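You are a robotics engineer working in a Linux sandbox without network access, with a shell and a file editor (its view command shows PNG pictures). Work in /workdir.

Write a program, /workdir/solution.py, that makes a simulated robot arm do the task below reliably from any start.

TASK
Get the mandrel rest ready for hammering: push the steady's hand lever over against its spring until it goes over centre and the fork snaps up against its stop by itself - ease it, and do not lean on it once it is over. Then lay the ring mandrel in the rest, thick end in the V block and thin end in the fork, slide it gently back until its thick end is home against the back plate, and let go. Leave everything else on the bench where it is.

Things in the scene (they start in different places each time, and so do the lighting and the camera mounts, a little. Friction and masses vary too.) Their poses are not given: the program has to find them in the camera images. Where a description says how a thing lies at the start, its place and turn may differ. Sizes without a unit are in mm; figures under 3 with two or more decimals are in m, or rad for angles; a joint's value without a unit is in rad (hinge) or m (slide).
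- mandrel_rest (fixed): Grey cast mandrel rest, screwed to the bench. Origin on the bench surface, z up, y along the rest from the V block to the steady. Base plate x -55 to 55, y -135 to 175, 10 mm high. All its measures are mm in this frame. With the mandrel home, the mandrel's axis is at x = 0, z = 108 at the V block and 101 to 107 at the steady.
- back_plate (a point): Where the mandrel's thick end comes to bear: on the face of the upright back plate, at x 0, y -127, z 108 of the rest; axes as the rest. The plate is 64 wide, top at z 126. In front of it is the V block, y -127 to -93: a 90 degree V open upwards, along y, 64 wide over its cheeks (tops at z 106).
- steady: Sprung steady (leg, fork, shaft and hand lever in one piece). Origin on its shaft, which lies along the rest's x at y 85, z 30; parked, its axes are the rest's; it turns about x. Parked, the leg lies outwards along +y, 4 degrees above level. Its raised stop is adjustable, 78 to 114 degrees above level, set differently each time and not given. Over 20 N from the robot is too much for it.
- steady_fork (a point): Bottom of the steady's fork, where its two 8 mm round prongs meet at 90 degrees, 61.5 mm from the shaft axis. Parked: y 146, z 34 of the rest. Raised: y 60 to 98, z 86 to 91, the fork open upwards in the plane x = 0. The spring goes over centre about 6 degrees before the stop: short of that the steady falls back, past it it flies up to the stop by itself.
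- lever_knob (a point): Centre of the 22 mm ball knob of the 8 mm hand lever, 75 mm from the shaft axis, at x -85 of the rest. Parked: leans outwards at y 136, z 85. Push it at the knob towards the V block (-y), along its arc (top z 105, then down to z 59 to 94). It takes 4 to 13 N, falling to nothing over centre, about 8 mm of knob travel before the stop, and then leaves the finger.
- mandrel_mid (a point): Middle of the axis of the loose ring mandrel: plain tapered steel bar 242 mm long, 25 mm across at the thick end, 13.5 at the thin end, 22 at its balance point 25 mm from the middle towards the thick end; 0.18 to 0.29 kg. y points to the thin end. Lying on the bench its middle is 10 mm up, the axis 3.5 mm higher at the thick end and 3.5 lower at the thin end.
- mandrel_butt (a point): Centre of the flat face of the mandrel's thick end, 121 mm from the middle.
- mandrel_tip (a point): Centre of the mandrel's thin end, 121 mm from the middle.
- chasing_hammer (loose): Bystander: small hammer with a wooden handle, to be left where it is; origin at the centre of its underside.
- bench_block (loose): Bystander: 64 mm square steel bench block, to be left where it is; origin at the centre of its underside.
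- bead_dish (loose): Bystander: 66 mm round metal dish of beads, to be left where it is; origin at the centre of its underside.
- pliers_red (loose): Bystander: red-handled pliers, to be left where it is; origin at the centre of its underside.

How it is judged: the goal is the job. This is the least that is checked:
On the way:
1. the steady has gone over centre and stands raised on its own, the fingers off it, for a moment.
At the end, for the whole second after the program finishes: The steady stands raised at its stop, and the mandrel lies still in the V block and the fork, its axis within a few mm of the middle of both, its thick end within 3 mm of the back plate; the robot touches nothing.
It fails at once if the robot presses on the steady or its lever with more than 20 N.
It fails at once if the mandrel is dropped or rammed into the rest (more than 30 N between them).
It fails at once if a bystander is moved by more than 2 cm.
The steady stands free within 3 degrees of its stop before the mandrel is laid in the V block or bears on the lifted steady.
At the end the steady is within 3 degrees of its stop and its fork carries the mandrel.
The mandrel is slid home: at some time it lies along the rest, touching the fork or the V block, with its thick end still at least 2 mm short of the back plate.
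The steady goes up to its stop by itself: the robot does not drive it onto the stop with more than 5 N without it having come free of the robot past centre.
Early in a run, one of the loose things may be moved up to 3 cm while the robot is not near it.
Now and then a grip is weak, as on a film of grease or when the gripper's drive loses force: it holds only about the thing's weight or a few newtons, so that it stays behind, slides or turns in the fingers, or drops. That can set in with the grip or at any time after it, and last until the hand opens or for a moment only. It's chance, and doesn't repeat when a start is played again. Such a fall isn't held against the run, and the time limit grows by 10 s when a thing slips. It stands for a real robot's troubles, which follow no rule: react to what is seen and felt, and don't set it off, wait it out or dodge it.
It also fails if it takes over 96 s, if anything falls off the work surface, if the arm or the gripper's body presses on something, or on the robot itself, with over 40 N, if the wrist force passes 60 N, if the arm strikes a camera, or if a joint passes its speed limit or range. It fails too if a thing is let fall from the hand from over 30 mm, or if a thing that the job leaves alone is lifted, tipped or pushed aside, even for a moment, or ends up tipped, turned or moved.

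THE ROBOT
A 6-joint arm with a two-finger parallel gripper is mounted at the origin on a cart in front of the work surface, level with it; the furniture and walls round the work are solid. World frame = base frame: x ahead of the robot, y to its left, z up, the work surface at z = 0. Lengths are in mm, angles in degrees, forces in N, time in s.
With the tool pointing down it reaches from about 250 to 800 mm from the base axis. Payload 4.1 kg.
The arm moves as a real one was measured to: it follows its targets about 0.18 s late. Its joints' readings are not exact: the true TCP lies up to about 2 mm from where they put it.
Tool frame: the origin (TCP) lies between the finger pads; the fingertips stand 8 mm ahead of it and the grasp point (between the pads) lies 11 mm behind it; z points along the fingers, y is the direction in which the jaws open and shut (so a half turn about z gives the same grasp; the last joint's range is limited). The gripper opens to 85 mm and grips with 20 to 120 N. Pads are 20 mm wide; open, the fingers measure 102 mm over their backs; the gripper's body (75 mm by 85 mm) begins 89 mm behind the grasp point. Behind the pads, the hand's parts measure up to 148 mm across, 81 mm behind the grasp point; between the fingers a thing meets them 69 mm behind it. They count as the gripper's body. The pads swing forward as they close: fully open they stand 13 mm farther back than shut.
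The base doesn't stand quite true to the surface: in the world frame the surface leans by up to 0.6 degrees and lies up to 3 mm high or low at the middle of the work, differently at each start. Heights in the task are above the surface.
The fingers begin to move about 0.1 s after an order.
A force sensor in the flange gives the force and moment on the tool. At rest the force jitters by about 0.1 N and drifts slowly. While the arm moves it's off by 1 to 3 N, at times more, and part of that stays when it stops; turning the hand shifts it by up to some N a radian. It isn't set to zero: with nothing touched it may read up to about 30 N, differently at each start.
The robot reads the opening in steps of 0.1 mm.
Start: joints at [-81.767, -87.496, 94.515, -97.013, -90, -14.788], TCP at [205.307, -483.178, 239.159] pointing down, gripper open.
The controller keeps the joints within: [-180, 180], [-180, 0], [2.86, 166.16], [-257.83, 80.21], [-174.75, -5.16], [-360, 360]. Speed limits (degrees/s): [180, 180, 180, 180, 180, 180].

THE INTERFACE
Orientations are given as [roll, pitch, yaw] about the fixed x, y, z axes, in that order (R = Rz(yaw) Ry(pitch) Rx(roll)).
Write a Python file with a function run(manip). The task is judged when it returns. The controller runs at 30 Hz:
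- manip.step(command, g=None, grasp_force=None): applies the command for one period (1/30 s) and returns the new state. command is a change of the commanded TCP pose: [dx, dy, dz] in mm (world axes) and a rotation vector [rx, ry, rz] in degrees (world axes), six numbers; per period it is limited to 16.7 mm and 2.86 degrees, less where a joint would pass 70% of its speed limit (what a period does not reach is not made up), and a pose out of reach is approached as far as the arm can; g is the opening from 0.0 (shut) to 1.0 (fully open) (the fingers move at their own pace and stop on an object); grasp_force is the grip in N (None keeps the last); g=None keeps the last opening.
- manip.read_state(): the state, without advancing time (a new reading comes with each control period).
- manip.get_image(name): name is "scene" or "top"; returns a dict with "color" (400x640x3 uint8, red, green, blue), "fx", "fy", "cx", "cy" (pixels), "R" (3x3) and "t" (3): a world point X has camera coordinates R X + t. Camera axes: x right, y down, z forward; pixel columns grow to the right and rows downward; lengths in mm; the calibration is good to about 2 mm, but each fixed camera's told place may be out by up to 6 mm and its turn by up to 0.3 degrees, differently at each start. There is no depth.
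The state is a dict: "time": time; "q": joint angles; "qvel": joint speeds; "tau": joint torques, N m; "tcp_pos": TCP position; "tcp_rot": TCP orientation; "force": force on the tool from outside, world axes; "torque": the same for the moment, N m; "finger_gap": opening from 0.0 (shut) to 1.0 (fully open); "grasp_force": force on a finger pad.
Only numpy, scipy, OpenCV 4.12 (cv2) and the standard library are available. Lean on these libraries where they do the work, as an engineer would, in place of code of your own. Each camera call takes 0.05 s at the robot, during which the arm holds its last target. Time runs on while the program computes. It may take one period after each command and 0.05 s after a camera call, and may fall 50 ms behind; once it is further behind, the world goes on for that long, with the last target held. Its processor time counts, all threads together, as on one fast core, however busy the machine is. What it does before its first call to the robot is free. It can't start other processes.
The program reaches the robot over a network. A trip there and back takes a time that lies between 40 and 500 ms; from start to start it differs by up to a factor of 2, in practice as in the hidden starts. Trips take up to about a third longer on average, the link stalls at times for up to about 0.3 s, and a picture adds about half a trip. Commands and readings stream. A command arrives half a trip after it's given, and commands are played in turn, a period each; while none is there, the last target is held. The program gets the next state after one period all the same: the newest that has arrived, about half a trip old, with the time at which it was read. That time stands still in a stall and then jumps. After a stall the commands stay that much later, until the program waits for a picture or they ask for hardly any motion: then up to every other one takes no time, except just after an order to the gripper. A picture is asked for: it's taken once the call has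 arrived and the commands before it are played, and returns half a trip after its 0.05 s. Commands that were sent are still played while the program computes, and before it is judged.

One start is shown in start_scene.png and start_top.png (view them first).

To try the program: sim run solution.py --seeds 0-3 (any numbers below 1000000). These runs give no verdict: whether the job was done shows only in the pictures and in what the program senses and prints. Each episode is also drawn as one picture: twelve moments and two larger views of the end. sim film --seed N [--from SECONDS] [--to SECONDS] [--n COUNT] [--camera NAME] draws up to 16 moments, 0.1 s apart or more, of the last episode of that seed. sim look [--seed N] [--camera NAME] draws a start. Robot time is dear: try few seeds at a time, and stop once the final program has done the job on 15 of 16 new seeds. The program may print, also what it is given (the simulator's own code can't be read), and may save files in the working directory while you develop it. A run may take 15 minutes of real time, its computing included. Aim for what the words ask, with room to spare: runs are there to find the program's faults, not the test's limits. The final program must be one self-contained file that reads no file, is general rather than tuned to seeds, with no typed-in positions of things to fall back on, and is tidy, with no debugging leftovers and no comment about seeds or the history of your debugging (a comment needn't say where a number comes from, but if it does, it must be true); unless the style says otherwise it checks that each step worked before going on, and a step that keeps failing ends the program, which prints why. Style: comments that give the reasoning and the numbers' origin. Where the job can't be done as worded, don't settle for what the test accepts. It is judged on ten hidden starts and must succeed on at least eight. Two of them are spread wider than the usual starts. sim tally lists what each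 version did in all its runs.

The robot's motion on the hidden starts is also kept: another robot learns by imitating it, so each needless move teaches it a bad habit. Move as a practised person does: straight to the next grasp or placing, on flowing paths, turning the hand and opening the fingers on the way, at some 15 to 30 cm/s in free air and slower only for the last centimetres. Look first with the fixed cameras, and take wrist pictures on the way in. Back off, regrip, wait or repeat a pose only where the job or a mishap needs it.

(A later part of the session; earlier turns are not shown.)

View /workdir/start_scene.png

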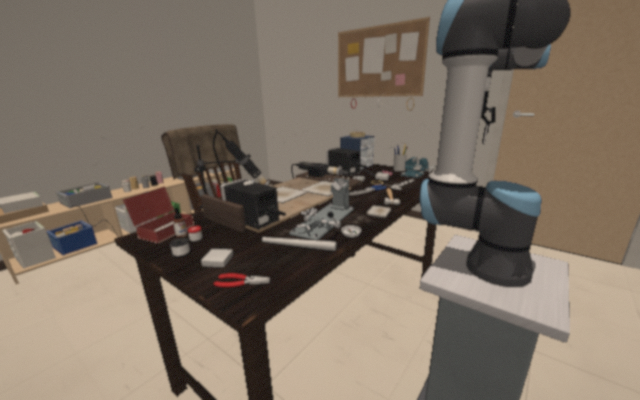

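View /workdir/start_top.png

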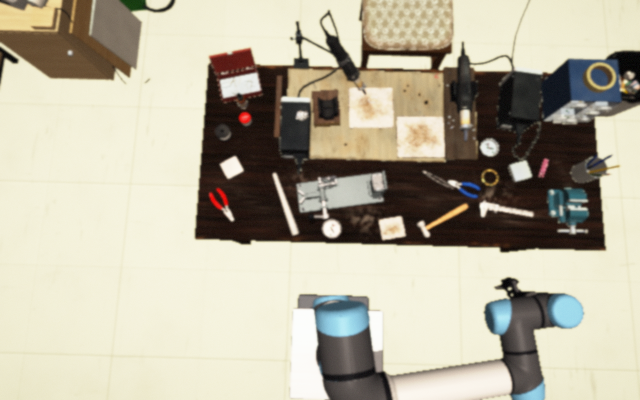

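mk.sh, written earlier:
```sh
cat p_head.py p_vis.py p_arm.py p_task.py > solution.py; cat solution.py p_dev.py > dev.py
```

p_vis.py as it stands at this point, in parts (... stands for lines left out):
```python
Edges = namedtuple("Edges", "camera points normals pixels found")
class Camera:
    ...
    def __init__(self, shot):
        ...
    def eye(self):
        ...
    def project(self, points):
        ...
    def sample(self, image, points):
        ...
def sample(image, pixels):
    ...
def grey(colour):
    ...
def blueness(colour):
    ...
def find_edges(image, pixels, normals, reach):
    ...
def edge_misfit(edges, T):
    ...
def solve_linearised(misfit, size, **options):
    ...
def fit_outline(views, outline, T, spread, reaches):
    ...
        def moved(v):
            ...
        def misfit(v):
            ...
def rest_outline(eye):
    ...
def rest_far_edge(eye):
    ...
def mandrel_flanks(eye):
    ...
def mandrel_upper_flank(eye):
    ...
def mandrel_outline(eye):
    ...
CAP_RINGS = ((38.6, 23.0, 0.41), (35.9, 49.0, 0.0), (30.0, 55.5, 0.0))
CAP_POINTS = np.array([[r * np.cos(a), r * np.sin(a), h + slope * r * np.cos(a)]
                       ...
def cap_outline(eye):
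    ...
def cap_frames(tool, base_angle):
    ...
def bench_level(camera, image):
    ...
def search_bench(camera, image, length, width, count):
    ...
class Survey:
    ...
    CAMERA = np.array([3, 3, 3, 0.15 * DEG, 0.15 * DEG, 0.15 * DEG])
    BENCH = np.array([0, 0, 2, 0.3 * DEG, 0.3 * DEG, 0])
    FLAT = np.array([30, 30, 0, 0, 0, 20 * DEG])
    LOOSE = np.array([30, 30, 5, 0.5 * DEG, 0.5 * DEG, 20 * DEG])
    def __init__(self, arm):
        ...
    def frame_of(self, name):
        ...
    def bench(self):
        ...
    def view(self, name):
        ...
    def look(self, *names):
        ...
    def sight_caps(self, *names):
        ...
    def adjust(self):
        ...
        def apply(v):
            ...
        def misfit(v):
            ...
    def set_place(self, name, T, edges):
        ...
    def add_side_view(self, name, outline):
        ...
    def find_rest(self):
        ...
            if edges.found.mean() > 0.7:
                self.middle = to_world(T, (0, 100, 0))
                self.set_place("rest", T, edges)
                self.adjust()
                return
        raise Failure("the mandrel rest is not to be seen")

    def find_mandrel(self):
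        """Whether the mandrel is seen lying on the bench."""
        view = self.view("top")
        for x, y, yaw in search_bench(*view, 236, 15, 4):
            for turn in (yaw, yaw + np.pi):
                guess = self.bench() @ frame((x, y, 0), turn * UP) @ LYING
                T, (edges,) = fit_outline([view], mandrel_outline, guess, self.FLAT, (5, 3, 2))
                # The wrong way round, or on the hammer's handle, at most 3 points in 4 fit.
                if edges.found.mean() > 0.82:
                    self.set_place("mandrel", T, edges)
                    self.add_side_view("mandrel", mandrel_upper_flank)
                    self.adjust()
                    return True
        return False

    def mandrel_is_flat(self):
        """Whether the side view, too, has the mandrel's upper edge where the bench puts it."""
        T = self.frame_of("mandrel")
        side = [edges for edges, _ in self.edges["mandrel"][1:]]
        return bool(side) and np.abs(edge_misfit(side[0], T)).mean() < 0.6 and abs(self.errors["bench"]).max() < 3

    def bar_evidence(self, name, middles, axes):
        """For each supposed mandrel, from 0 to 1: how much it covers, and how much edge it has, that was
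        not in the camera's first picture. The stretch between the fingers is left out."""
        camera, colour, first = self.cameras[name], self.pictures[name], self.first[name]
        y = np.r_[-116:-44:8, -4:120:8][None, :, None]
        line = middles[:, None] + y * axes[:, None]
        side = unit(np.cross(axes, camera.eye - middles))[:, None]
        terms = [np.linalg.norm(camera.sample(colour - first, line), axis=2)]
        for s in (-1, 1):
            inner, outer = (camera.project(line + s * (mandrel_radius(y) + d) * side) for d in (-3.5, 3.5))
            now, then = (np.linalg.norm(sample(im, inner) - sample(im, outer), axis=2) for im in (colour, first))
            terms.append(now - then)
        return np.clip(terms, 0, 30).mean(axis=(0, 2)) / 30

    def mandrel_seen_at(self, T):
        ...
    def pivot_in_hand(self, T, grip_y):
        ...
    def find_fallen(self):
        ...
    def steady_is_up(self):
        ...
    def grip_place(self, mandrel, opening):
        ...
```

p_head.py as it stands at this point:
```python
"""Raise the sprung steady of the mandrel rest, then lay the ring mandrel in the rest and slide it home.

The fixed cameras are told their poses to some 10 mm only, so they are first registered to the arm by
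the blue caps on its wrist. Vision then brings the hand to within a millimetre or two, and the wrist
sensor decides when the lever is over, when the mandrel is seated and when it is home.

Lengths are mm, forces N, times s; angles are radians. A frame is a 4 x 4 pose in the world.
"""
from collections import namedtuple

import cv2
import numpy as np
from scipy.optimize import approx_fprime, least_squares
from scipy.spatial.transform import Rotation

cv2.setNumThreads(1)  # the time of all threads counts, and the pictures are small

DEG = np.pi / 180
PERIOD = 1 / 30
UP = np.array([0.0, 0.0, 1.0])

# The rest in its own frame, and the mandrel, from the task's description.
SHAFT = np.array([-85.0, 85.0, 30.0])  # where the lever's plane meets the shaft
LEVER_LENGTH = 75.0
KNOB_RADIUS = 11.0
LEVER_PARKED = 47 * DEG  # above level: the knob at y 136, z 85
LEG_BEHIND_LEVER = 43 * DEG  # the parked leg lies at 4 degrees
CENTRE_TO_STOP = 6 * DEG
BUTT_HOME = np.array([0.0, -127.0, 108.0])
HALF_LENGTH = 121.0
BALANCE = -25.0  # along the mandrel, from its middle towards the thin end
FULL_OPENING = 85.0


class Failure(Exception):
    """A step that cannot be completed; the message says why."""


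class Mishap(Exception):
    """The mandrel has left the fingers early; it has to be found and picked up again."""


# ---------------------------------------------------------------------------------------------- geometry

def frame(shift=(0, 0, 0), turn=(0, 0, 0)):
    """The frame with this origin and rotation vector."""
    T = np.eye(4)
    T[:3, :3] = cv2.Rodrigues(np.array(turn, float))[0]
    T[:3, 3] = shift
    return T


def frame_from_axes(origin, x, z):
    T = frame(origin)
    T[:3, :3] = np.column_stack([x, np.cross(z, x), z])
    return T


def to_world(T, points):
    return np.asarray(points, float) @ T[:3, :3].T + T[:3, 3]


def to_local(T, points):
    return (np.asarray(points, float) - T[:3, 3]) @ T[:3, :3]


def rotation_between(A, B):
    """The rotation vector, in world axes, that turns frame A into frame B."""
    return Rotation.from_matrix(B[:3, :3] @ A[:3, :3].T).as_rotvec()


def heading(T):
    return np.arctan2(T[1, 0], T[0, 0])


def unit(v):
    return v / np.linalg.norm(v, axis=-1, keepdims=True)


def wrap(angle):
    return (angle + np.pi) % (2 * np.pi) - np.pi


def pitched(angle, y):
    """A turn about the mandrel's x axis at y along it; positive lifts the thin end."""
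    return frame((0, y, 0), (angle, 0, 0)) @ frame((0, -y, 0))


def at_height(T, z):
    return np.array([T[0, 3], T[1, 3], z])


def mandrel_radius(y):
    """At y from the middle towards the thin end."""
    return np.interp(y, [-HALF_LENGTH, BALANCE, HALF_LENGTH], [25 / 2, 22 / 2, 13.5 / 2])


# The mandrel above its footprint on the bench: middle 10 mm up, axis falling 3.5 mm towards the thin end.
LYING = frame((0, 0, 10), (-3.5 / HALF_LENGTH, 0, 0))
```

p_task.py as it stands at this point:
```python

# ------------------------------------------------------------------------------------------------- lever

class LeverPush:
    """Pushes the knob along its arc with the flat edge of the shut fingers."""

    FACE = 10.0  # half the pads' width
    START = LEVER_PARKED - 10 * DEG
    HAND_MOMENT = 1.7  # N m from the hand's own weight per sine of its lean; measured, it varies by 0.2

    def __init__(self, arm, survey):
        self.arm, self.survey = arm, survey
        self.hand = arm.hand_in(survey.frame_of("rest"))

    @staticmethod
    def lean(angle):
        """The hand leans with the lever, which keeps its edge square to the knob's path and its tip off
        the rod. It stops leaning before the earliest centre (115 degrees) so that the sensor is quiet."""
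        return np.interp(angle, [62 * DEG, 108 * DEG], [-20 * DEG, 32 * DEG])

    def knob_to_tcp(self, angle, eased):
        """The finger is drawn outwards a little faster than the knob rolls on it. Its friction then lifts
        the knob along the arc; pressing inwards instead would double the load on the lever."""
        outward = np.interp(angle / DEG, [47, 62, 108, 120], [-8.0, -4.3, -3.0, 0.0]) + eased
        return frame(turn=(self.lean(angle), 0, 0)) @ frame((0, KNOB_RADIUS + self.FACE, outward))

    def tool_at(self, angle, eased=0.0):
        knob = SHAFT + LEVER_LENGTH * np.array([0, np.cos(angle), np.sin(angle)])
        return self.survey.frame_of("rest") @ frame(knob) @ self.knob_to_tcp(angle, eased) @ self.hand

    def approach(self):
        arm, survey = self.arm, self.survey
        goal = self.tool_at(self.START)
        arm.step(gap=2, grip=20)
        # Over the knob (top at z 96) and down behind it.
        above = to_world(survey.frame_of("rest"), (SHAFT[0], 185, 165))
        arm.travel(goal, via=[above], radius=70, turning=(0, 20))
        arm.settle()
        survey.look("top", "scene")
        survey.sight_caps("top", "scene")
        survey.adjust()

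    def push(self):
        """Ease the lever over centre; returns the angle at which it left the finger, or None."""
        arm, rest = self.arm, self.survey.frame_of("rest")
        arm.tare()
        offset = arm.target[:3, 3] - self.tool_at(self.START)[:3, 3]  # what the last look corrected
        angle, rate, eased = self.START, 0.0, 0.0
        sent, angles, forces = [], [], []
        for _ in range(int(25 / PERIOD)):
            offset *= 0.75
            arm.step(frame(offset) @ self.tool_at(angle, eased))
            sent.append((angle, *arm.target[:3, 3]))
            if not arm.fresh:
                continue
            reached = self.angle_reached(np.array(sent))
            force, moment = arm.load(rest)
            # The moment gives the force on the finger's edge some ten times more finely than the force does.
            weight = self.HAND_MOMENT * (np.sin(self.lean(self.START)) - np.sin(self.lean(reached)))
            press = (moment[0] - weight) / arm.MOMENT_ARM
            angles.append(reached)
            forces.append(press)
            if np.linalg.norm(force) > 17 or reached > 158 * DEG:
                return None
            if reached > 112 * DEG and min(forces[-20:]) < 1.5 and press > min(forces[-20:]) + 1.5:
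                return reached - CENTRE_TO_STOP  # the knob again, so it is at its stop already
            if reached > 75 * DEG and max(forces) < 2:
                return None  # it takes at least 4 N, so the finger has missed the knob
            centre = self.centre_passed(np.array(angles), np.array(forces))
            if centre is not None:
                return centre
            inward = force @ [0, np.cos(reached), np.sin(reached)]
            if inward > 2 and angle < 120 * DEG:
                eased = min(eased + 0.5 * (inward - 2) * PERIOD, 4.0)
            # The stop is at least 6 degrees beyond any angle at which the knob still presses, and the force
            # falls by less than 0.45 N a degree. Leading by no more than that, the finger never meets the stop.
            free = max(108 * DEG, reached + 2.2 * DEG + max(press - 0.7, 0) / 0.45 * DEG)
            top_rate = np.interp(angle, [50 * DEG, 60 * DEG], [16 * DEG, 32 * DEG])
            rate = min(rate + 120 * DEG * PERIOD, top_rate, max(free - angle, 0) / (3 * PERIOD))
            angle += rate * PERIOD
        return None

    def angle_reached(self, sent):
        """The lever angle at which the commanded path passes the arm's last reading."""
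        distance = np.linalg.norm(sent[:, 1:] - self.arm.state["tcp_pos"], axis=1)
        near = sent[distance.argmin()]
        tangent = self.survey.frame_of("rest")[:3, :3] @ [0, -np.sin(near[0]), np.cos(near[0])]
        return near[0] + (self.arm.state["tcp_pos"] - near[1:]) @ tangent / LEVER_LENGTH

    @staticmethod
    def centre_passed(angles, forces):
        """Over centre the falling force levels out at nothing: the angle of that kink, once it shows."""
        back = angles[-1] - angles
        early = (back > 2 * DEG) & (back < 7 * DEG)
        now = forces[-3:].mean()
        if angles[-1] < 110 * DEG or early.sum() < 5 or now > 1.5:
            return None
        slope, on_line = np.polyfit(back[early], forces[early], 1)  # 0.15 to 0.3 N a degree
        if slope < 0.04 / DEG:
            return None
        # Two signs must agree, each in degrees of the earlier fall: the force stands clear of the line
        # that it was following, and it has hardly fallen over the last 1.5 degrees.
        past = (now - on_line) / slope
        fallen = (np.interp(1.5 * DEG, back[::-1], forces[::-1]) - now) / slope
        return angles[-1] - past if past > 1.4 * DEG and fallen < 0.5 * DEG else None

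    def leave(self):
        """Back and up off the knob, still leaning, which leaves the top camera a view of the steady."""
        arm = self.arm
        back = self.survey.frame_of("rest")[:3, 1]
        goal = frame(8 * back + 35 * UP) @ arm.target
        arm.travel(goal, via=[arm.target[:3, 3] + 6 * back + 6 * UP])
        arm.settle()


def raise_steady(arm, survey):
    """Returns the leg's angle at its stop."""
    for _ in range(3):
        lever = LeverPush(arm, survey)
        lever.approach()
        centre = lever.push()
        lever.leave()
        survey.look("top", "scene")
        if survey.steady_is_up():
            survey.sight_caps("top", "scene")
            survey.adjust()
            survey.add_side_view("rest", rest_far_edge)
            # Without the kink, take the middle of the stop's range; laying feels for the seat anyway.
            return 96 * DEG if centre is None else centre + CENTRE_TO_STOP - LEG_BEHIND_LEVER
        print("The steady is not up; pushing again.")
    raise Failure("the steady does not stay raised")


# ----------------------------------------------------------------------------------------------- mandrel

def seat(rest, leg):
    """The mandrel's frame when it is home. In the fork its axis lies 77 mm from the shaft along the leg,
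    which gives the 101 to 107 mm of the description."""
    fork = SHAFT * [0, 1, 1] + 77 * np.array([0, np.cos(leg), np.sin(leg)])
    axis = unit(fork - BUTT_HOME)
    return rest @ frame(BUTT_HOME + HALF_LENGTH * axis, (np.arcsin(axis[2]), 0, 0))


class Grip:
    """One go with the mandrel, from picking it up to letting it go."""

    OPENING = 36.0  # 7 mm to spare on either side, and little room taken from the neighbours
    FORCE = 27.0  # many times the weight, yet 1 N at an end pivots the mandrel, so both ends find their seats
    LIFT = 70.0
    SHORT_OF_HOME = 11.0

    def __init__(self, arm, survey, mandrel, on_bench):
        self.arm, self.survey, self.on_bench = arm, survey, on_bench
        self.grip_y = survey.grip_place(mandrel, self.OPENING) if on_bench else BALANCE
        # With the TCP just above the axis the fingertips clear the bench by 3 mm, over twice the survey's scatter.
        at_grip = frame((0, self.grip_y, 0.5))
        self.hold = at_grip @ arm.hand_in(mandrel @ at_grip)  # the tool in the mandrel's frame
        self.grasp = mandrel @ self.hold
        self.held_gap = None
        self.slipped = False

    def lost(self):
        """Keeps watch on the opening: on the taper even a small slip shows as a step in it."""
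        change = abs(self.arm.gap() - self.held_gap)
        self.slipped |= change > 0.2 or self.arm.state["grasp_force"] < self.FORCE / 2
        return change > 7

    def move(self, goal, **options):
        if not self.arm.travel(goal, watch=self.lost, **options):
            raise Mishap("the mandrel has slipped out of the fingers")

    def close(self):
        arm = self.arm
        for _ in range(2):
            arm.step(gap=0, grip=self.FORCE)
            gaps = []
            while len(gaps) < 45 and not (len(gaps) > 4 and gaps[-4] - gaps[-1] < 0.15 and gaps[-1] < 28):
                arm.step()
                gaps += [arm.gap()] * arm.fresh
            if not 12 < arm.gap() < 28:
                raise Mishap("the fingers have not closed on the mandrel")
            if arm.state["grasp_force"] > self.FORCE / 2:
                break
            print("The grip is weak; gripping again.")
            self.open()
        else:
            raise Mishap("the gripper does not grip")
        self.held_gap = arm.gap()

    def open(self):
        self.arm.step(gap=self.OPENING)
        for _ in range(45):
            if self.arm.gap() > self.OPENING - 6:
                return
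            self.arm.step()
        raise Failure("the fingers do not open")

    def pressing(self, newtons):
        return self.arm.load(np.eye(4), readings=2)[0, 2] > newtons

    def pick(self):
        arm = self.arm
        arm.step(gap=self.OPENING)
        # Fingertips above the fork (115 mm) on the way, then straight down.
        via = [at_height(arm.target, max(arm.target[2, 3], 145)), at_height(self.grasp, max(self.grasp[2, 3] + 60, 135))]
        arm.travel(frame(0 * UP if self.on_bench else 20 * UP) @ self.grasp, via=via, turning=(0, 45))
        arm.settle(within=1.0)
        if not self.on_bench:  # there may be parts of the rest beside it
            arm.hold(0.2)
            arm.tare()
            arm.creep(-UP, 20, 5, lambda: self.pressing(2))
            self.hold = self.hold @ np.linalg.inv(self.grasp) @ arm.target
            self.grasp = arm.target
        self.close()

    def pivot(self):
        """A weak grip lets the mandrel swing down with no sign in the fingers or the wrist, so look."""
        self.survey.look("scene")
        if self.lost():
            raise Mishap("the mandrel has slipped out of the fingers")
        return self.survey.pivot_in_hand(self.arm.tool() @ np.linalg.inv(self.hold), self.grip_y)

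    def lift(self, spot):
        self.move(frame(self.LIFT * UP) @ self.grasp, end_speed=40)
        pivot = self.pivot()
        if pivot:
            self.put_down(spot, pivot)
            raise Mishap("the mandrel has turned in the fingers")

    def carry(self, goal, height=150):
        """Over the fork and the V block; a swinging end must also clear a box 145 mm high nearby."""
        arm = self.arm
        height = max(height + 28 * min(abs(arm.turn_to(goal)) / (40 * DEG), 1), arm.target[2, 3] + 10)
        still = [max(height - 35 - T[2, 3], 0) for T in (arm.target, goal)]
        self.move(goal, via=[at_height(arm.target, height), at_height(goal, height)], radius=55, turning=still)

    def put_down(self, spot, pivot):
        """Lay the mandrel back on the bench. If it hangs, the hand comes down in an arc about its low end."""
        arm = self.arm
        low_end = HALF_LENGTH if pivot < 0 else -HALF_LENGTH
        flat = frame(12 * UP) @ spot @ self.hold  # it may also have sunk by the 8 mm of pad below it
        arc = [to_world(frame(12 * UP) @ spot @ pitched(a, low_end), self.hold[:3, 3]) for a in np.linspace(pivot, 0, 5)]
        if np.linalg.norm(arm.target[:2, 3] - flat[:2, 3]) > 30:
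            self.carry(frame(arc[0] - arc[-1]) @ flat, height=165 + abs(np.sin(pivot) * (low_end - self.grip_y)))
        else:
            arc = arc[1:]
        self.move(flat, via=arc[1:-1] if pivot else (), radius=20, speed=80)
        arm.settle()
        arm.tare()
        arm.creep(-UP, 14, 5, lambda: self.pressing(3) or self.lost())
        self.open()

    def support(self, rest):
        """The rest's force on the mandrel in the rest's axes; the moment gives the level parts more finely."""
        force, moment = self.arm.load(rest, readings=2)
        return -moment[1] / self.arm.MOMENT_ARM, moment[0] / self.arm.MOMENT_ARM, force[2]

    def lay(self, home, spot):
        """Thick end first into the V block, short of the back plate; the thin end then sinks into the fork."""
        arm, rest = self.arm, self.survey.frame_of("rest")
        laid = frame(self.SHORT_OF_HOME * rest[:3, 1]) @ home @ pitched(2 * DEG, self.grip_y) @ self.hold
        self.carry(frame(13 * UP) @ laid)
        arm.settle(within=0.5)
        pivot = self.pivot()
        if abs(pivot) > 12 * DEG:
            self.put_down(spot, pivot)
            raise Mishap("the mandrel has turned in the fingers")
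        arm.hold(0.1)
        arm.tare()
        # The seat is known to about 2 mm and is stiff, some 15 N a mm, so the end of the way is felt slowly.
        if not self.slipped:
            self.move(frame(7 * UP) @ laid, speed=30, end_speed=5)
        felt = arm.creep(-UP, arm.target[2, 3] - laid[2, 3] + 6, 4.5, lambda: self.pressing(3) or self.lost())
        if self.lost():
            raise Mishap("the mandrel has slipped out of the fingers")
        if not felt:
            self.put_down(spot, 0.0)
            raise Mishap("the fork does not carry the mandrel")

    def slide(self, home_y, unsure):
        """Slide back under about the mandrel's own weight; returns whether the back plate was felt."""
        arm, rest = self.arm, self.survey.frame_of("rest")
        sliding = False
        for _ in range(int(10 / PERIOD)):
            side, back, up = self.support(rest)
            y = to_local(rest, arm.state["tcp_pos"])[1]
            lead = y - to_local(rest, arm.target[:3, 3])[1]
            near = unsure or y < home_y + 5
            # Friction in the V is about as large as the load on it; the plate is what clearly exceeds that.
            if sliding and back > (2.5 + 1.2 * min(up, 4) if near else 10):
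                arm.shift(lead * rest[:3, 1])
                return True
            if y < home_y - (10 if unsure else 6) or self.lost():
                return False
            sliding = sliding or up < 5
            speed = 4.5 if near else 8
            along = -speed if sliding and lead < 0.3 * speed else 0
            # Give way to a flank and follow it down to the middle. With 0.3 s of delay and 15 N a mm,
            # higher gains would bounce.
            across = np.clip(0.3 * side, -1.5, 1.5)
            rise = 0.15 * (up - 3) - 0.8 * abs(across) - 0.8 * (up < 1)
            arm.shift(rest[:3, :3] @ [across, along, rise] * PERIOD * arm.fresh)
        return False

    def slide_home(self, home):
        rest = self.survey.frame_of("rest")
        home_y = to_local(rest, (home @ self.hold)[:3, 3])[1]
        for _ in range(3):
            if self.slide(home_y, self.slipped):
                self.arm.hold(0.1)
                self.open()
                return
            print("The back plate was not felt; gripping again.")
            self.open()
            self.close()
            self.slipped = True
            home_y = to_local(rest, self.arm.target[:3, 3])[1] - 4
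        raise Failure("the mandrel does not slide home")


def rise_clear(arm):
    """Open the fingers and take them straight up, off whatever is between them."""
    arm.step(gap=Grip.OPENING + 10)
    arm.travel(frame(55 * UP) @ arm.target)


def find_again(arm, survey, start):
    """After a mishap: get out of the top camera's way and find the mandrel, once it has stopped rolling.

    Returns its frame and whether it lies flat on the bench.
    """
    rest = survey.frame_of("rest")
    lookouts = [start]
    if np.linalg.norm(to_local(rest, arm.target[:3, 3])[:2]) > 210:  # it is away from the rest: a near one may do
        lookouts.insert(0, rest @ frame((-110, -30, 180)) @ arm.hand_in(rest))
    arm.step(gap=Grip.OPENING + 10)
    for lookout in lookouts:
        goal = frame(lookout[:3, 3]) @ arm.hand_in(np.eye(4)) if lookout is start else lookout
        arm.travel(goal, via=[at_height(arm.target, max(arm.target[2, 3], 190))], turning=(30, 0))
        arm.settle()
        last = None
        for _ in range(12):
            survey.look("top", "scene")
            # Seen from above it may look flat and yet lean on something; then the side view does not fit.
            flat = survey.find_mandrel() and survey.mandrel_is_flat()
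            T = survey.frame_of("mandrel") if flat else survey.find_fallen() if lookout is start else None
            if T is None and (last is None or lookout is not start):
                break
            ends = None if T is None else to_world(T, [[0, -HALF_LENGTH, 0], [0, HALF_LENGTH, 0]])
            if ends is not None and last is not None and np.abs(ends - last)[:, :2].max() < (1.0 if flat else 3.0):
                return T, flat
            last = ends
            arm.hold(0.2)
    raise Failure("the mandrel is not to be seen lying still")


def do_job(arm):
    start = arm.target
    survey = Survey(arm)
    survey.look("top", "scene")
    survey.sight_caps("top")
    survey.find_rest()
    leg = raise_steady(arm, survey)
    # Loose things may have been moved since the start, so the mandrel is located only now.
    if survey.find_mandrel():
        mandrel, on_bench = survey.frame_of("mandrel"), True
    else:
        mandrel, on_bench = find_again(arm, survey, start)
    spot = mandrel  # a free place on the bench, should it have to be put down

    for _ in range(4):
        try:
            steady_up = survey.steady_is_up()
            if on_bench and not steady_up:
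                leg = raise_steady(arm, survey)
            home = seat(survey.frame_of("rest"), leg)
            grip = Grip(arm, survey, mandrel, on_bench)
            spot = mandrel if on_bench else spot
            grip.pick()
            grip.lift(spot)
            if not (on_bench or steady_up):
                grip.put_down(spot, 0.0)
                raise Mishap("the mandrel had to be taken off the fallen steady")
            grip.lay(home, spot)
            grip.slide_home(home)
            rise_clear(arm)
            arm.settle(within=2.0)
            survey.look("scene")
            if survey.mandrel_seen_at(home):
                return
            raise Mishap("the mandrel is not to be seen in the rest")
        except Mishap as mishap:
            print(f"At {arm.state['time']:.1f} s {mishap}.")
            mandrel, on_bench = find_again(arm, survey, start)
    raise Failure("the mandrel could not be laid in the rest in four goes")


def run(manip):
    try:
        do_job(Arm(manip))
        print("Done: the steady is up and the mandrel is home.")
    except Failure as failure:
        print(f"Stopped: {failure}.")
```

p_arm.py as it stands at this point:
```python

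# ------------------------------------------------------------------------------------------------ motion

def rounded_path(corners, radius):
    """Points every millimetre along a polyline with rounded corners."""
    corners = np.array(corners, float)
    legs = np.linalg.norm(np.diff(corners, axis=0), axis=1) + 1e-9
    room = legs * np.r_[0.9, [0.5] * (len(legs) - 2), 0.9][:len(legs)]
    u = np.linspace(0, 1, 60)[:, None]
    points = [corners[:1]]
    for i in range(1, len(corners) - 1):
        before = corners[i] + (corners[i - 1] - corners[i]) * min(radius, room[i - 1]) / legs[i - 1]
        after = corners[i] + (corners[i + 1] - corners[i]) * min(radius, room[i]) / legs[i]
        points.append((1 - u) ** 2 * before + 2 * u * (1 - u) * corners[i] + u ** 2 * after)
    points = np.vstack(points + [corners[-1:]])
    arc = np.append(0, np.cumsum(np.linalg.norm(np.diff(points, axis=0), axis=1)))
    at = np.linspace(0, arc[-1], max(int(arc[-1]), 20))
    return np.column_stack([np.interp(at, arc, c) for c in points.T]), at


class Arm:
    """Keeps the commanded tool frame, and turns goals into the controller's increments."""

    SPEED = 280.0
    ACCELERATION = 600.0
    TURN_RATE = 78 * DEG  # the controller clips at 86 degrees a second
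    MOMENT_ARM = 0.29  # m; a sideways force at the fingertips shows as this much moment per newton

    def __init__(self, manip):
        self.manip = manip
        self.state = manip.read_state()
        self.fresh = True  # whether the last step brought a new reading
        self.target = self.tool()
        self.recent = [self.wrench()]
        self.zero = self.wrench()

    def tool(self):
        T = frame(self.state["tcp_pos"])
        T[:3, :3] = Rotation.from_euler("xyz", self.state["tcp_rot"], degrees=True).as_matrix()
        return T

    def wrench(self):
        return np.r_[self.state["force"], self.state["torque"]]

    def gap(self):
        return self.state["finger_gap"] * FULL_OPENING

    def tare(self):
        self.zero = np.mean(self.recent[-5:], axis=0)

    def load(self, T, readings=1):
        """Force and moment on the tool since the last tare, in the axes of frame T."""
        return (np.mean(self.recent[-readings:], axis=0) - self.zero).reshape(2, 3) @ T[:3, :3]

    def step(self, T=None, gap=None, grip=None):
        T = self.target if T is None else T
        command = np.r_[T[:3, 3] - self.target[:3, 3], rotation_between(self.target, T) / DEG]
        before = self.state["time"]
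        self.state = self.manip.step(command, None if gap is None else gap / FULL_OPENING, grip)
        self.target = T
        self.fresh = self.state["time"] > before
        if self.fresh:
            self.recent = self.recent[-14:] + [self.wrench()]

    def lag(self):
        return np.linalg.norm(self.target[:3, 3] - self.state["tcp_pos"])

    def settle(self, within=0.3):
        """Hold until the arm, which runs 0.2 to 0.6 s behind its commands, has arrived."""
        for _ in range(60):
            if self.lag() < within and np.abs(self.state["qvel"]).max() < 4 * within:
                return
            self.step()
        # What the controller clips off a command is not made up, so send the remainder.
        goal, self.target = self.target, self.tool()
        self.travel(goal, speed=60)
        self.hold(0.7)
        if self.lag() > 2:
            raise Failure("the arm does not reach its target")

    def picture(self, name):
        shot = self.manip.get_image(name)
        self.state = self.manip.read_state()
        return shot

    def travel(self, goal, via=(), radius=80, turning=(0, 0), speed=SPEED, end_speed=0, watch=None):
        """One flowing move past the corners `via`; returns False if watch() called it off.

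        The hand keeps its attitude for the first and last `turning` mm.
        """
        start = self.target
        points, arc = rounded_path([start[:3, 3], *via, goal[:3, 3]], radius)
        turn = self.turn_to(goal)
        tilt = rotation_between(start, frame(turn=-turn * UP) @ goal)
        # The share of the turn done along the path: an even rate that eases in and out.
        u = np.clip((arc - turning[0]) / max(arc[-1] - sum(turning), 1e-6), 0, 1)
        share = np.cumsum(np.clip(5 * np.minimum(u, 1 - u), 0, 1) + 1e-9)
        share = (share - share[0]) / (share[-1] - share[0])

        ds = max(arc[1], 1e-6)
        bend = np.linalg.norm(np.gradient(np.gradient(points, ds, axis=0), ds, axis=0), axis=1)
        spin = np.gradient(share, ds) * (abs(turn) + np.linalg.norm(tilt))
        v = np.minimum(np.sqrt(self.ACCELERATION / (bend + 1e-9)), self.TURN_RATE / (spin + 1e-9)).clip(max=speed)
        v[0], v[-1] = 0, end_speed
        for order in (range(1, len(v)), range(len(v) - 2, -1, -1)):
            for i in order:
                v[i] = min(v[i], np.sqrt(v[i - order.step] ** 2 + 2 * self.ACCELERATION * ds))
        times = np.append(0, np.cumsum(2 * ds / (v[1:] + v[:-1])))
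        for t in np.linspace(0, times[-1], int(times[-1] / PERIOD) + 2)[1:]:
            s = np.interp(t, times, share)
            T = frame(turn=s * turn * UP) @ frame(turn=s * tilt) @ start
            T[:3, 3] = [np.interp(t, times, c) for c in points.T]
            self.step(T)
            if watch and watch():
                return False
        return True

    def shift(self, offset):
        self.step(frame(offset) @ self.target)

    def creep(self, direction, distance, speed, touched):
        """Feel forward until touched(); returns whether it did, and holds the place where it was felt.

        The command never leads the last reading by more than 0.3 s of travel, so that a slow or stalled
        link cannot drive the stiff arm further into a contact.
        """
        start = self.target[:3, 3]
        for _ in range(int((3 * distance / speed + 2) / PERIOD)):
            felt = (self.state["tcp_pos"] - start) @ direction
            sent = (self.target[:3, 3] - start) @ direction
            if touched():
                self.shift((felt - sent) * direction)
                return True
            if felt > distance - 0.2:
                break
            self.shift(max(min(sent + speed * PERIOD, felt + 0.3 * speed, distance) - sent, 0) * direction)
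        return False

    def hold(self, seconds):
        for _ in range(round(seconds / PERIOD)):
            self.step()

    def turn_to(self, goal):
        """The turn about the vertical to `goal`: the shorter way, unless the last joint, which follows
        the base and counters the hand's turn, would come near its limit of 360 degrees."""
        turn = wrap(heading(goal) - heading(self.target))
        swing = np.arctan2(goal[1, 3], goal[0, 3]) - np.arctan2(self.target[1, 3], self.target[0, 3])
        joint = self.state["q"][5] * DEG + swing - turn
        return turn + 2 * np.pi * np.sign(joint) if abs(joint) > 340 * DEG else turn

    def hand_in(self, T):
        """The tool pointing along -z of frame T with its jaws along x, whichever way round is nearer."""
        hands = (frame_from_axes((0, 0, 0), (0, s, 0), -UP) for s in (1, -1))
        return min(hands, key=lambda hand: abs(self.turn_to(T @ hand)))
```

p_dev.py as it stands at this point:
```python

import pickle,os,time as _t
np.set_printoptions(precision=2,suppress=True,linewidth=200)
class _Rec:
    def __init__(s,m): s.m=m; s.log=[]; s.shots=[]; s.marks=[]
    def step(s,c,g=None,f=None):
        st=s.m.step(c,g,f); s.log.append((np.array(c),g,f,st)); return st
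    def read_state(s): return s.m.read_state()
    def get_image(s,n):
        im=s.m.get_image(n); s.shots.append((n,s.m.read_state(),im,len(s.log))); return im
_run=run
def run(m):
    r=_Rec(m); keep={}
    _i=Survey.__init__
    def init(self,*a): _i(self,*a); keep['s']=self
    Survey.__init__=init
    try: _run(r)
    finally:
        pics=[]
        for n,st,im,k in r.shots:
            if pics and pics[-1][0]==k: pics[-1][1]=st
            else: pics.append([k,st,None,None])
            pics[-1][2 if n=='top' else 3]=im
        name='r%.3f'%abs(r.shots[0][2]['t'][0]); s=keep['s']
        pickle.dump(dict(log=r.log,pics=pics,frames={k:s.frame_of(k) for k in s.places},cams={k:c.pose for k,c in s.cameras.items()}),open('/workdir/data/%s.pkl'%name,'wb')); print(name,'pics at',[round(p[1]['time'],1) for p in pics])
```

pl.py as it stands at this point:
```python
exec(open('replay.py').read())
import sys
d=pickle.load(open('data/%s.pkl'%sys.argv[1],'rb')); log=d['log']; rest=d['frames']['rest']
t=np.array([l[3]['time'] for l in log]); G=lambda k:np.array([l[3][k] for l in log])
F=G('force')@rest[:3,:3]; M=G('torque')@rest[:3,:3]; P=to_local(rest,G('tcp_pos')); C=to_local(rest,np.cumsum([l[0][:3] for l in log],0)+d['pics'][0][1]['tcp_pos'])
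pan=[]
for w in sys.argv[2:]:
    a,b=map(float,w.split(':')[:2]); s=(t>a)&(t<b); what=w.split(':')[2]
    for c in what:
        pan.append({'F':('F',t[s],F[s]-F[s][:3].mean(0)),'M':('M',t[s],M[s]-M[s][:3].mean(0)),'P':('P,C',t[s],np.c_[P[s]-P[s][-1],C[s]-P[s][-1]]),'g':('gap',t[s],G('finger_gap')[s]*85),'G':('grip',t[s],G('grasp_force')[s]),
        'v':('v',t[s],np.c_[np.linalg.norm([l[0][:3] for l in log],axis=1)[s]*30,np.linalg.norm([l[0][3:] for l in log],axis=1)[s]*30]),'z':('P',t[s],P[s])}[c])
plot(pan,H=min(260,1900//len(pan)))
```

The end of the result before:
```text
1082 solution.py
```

```bash
cd /workdir; python3 - <<'E'
s=open('p_vis.py').read()
a=s.index('    def find_mandrel'); b=s.index('    def bar_evidence')
s=s[:a]+'''    def find_mandrel(self):
        """The frame and the edges of the mandrel, taken to lie on the bench, or (None, None)."""
        view = self.view("top")
        for x, y, yaw in search_bench(*view, 236, 15, 4):
            for turn in (yaw, yaw + np.pi):
                guess = self.bench() @ frame((x, y, 0), turn * UP)
                T, (edges,) = fit_outline([view], mandrel_outline, guess @ LYING, self.FLAT, (5, 3, 2))
                # The wrong way round, or on the hammer's handle, about 3 points in 4 fit at best.
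                if edges.found.mean() > 0.82:
                    return T, edges
        return None, None

    def measure_mandrel(self):
        """Find the undisturbed mandrel and take the bench's height from it; its frame, or None."""
        T, edges = self.find_mandrel()
        if T is None:
            return None
        self.set_place("mandrel", T, edges)
        self.add_side_view("mandrel", mandrel_upper_flank)
        self.adjust()
        return self.frame_of("mandrel")

    def lies_flat(self, T):
        """From above a mandrel that leans on something looks flat too; from the side it does not."""
        spread = np.array([0, 0, 5, 2 * DEG, 0, 0])
        seen, (edges,) = fit_outline([self.view("scene")], mandrel_upper_flank, T, spread, (3, 2))
        return edges.found.mean() > 0.5 and np.abs(to_local(T, to_world(seen, ENDS))).max(axis=0)[2] < 4

'''+s[b:]
open('p_vis.py','w').write(s)
s=open('p_head.py').read()
s=s.replace("BALANCE = -25.0","ENDS = np.array([[0, -HALF_LENGTH, 0], [0, HALF_LENGTH, 0]])  # thick, thin\nBALANCE = -25.0")
open('p_head.py','w').write(s)
s=open('p_task.py').read()
a=s.index('def rise_clear'); b=s.index('def run(')
s=s[:a]+'''def find_again(arm, survey):
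    """After a mishap: get out of the top camera's way and find the mandrel, once it has stopped rolling.

    Returns its frame and whether it lies flat on the bench.
    """
    rest = survey.frame_of("rest")
    lookouts = [(frame(arm.start[:3, 3]), True)]  # from where the arm started, the whole bench is in view
    if np.linalg.norm(to_local(rest, arm.target[:3, 3])[:2]) > 210:  # away from the rest a nearer one may do
        lookouts.insert(0, (rest @ frame((-110, -30, 180)), False))
    arm.step(gap=Grip.OPENING + 10)
    for lookout, full_view in lookouts:
        arm.travel(lookout @ arm.hand_in(lookout), via=[at_height(arm.target, max(arm.target[2, 3], 190))],
                   turning=(30, 0))
        arm.settle()
        last, missed = None, 0
        for _ in range(15):
            survey.look("top", "scene")
            T, _ = survey.find_mandrel()
            flat = T is not None and survey.lies_flat(T)
            if not flat:
                T = survey.find_fallen() if full_view else None
            if T is None:
                missed += 1
                if missed > (3 if full_view else 0):
                    break
            elif last is not None and np.abs(to_world(T, ENDS) - last)[:, :2].max() < (1.0 if flat else 3.0):
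                return T, flat
            else:
                last = to_world(T, ENDS)
            arm.hold(0.2)
    raise Failure("the mandrel is not to be seen lying still")


def do_job(arm):
    survey = Survey(arm)
    survey.look("top", "scene")
    survey.sight_caps("top")
    survey.find_rest()
    leg = raise_steady(arm, survey)
    # Loose things may have been moved since the start, so the mandrel is located only now.
    mandrel, on_bench = survey.measure_mandrel(), True
    if mandrel is None:
        mandrel, on_bench = find_again(arm, survey)
    spot = mandrel  # a free place on the bench, should it have to be put down

    for _ in range(4):
        steady_up = survey.steady_is_up()
        if on_bench:
            spot = mandrel
            leg = leg if steady_up else raise_steady(arm, survey)
        home = seat(survey.frame_of("rest"), leg)
        try:
            grip = Grip(arm, survey, mandrel, on_bench)
            grip.pick()
            grip.lift(spot)
            if not (on_bench or steady_up):
                grip.put_down(spot, 0.0)
                raise Mishap("the mandrel had to be taken off the fallen steady")
            grip.lay(home, spot)
            grip.slide_home(home)
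            arm.travel(frame(60 * UP) @ arm.target)
            survey.look("scene")
            if survey.mandrel_seen_at(home):
                return
            mandrel, on_bench = find_again(arm, survey)
            if np.abs(to_world(mandrel, ENDS) - to_world(home, ENDS)).max() < 5:
                return
            print("The mandrel has not stayed in the rest.")
        except Mishap as mishap:
            print(f"At {arm.state['time']:.1f} s {mishap}.")
            mandrel, on_bench = find_again(arm, survey)
    raise Failure("the mandrel could not be laid in the rest in four goes")


'''+s[b:]
open('p_task.py','w').write(s)
s=open('p_arm.py').read()
s=s.replace("        self.target = self.tool()\n        self.recent","        self.start = self.target = self.tool()\n        self.recent")
open('p_arm.py','w').write(s)
s=open('p_dev.py').read()
s=s.replace("    try: _run(r)","""    def wrapm(C,n,f):
        o=getattr(C,n)
        def w(self,*a,**k):
            v=o(self,*a,**k); print('%5.1f'%r.read_state()['time'],n,f(self,v,*a)); return v
        setattr(C,n,w)
    wrapm(LeverPush,'push',lambda s,v:v and round(v/DEG,1))
    wrapm(Grip,'pick',lambda s,v:'%s gy %d gap %.1f F %.1f'%(s.grasp[:3,3],s.grip_y,s.held_gap,s.arm.state['grasp_force']))
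    wrapm(Grip,'pivot',lambda s,v:'%.0f slipped %s'%(v/DEG,s.slipped))
    wrapm(Grip,'lay',lambda s,v,h,_:'dz %.1f'%(s.arm.state['tcp_pos'][2]-(h@s.hold)[2,3]))
    wrapm(Grip,'slide',lambda s,v,y,_:'%s %s %s slipped %s'%(v,to_local(s.survey.frame_of('rest'),s.arm.state['tcp_pos'])-[0,y,0],np.array(s.support(s.survey.frame_of('rest'))),s.slipped))
    wrapm(Survey,'find_fallen',lambda s,v:v if v is None else to_local(s.frame_of('rest'),to_world(v,ENDS)).ravel())
    if 'inject' in globals(): inject(r)
    try: _run(r)""")
open('p_dev.py','w').write(s)
E
sh mk.sh; wc -l p_*.py; sim run dev.py --seeds 21,100-102
```

```text
  155 p_arm.py
   37 p_dev.py
  101 p_head.py
  400 p_task.py
  431 p_vis.py
 1124 total
seed 21: ran (25.7 s, 0.29 s of it while the program computed)
  peaks (forces smoothed over 0.04 s; joint_speed as a share of its limit): {'wrist_N': 9.18, 'joint_speed': 0.53}
  printed:
     10.7 push 141.5
     14.9 pick [559.6  264.86  12.34] gy -25 gap 19.0 F 27.9
     15.7 pivot 0 slipped False
     18.9 pivot 0 slipped False
     20.4 lay dz 4.1
     23.2 slide True [ -1.56  -1.35 109.63] [-1.39  7.43  3.29] slipped False
    Done: the steady is up and the mandrel is home.
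    r36.276 pics at [0.2, 4.8, 11.9, 15.7, 18.9, 24.4]
seed 100: ran (26.63 s, 0.25 s of it while the program computed)
  peaks (forces smoothed over 0.04 s; joint_speed as a share of its limit): {'wrist_N': 8.62, 'joint_speed': 0.54}
  printed:
     10.3 push 145.5
     14.8 pick [490.93 345.21   9.76] gy -25 gap 19.1 F 27.9
     15.6 pivot 0 slipped False
     19.1 pivot 0 slipped False
     21.3 lay dz 1.0
     24.1 slide True [  0.    -0.78 106.95] [0.08 7.52 3.63] slipped False
    Done: the steady is up and the mandrel is home.
    r22.750 pics at [0.3, 4.8, 11.6, 15.6, 19.1, 25.3]
seed 101: ran (24.09 s, 0.15 s of it while the program computed)
  peaks (forces smoothed over 0.04 s; joint_speed as a share of its limit): {'wrist_N': 8.91, 'joint_speed': 0.36}
  printed:
     10.3 push 123.2
     14.3 pick [571.12 178.91  12.63] gy -25 gap 18.8 F 28.2
     15.1 pivot 0 slipped False
     18.0 pivot 0 slipped False
     19.3 lay dz 4.7
     21.6 slide True [ -1.47   0.65 111.33] [-2.18  7.46  3.69] slipped False
    Done: the steady is up and the mandrel is home.
    r33.680 pics at [0.2, 4.3, 11.5, 15.1, 18.0, 22.8]
seed 102: ran (27.2 s, 0.19 s of it while the program computed)
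  peaks (forces smoothed over 0.04 s; joint_speed as a share of its limit): {'wrist_N': 10.03, 'joint_speed': 0.35}
  printed:
     10.8 push 142.5
     15.9 pick [435.59 318.74  14.45] gy -25 gap 18.9 F 27.7
     16.7 pivot 0 slipped False
     20.1 pivot 0 slipped False
     21.9 lay dz 3.3
     24.6 slide True [  1.43  -0.89 108.54] [0.25 8.09 5.08] slipped False
    Done: the steady is up and the mandrel is home.
    r93.752 pics at [0.3, 4.5, 12.4, 16.7, 20.1, 25.9]
seed 21 drawn, picture: /workdir/pics/film_40_21.png
seed 100 drawn, picture: /workdir/pics/film_40_100.png
seed 101 drawn, picture: /workdir/pics/film_40_101.png
seed 102 drawn, picture: /workdir/pics/film_40_102.png
4 run
```

View /workdir/pics/film_40_101.png

```bash
cd /workdir; python3 pl.py r33.680 0:23:vzF 18:23:FP; cat > fin.py <<'E'
exec(open('replay.py').read())
import sys
T=[]
for n in sys.argv[1:]:
    d=pickle.load(open('data/%s.pkl'%n,'rb')); rest=d['frames']['rest']; p=d['pics'][-1]; cam=Camera(p[3]); cam.pose=d['cams']['scene']
    o=cam.project(to_world(rest,(0,0,75))).round().astype(int)-[50,32]
    v=cv2.resize(p[3]['color'][o[1]:o[1]+64,o[0]:o[0]+96],None,fx=5,fy=5,interpolation=cv2.INTER_CUBIC); v=(255*(v/255.)**.8).astype(np.uint8)
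    q=cam.project(to_world(rest,(0,115,104))); cv2.circle(v,tuple(map(int,((q-o+.5)*5))),2,(255,0,0),-1); cv2.putText(v,n,(5,15),0,.5,(255,255,0)); T.append(v)
T+=[T[0]*0]*(-len(T)%4); cv2.imwrite('v2.png',np.vstack([np.hstack(T[i:i+4]) for i in range(0,len(T),4)])[...,::-1])
E
python3 fin.py r36.276 r22.750 r33.680 r93.752
```

View /workdir/v.png

View /workdir/v2.png

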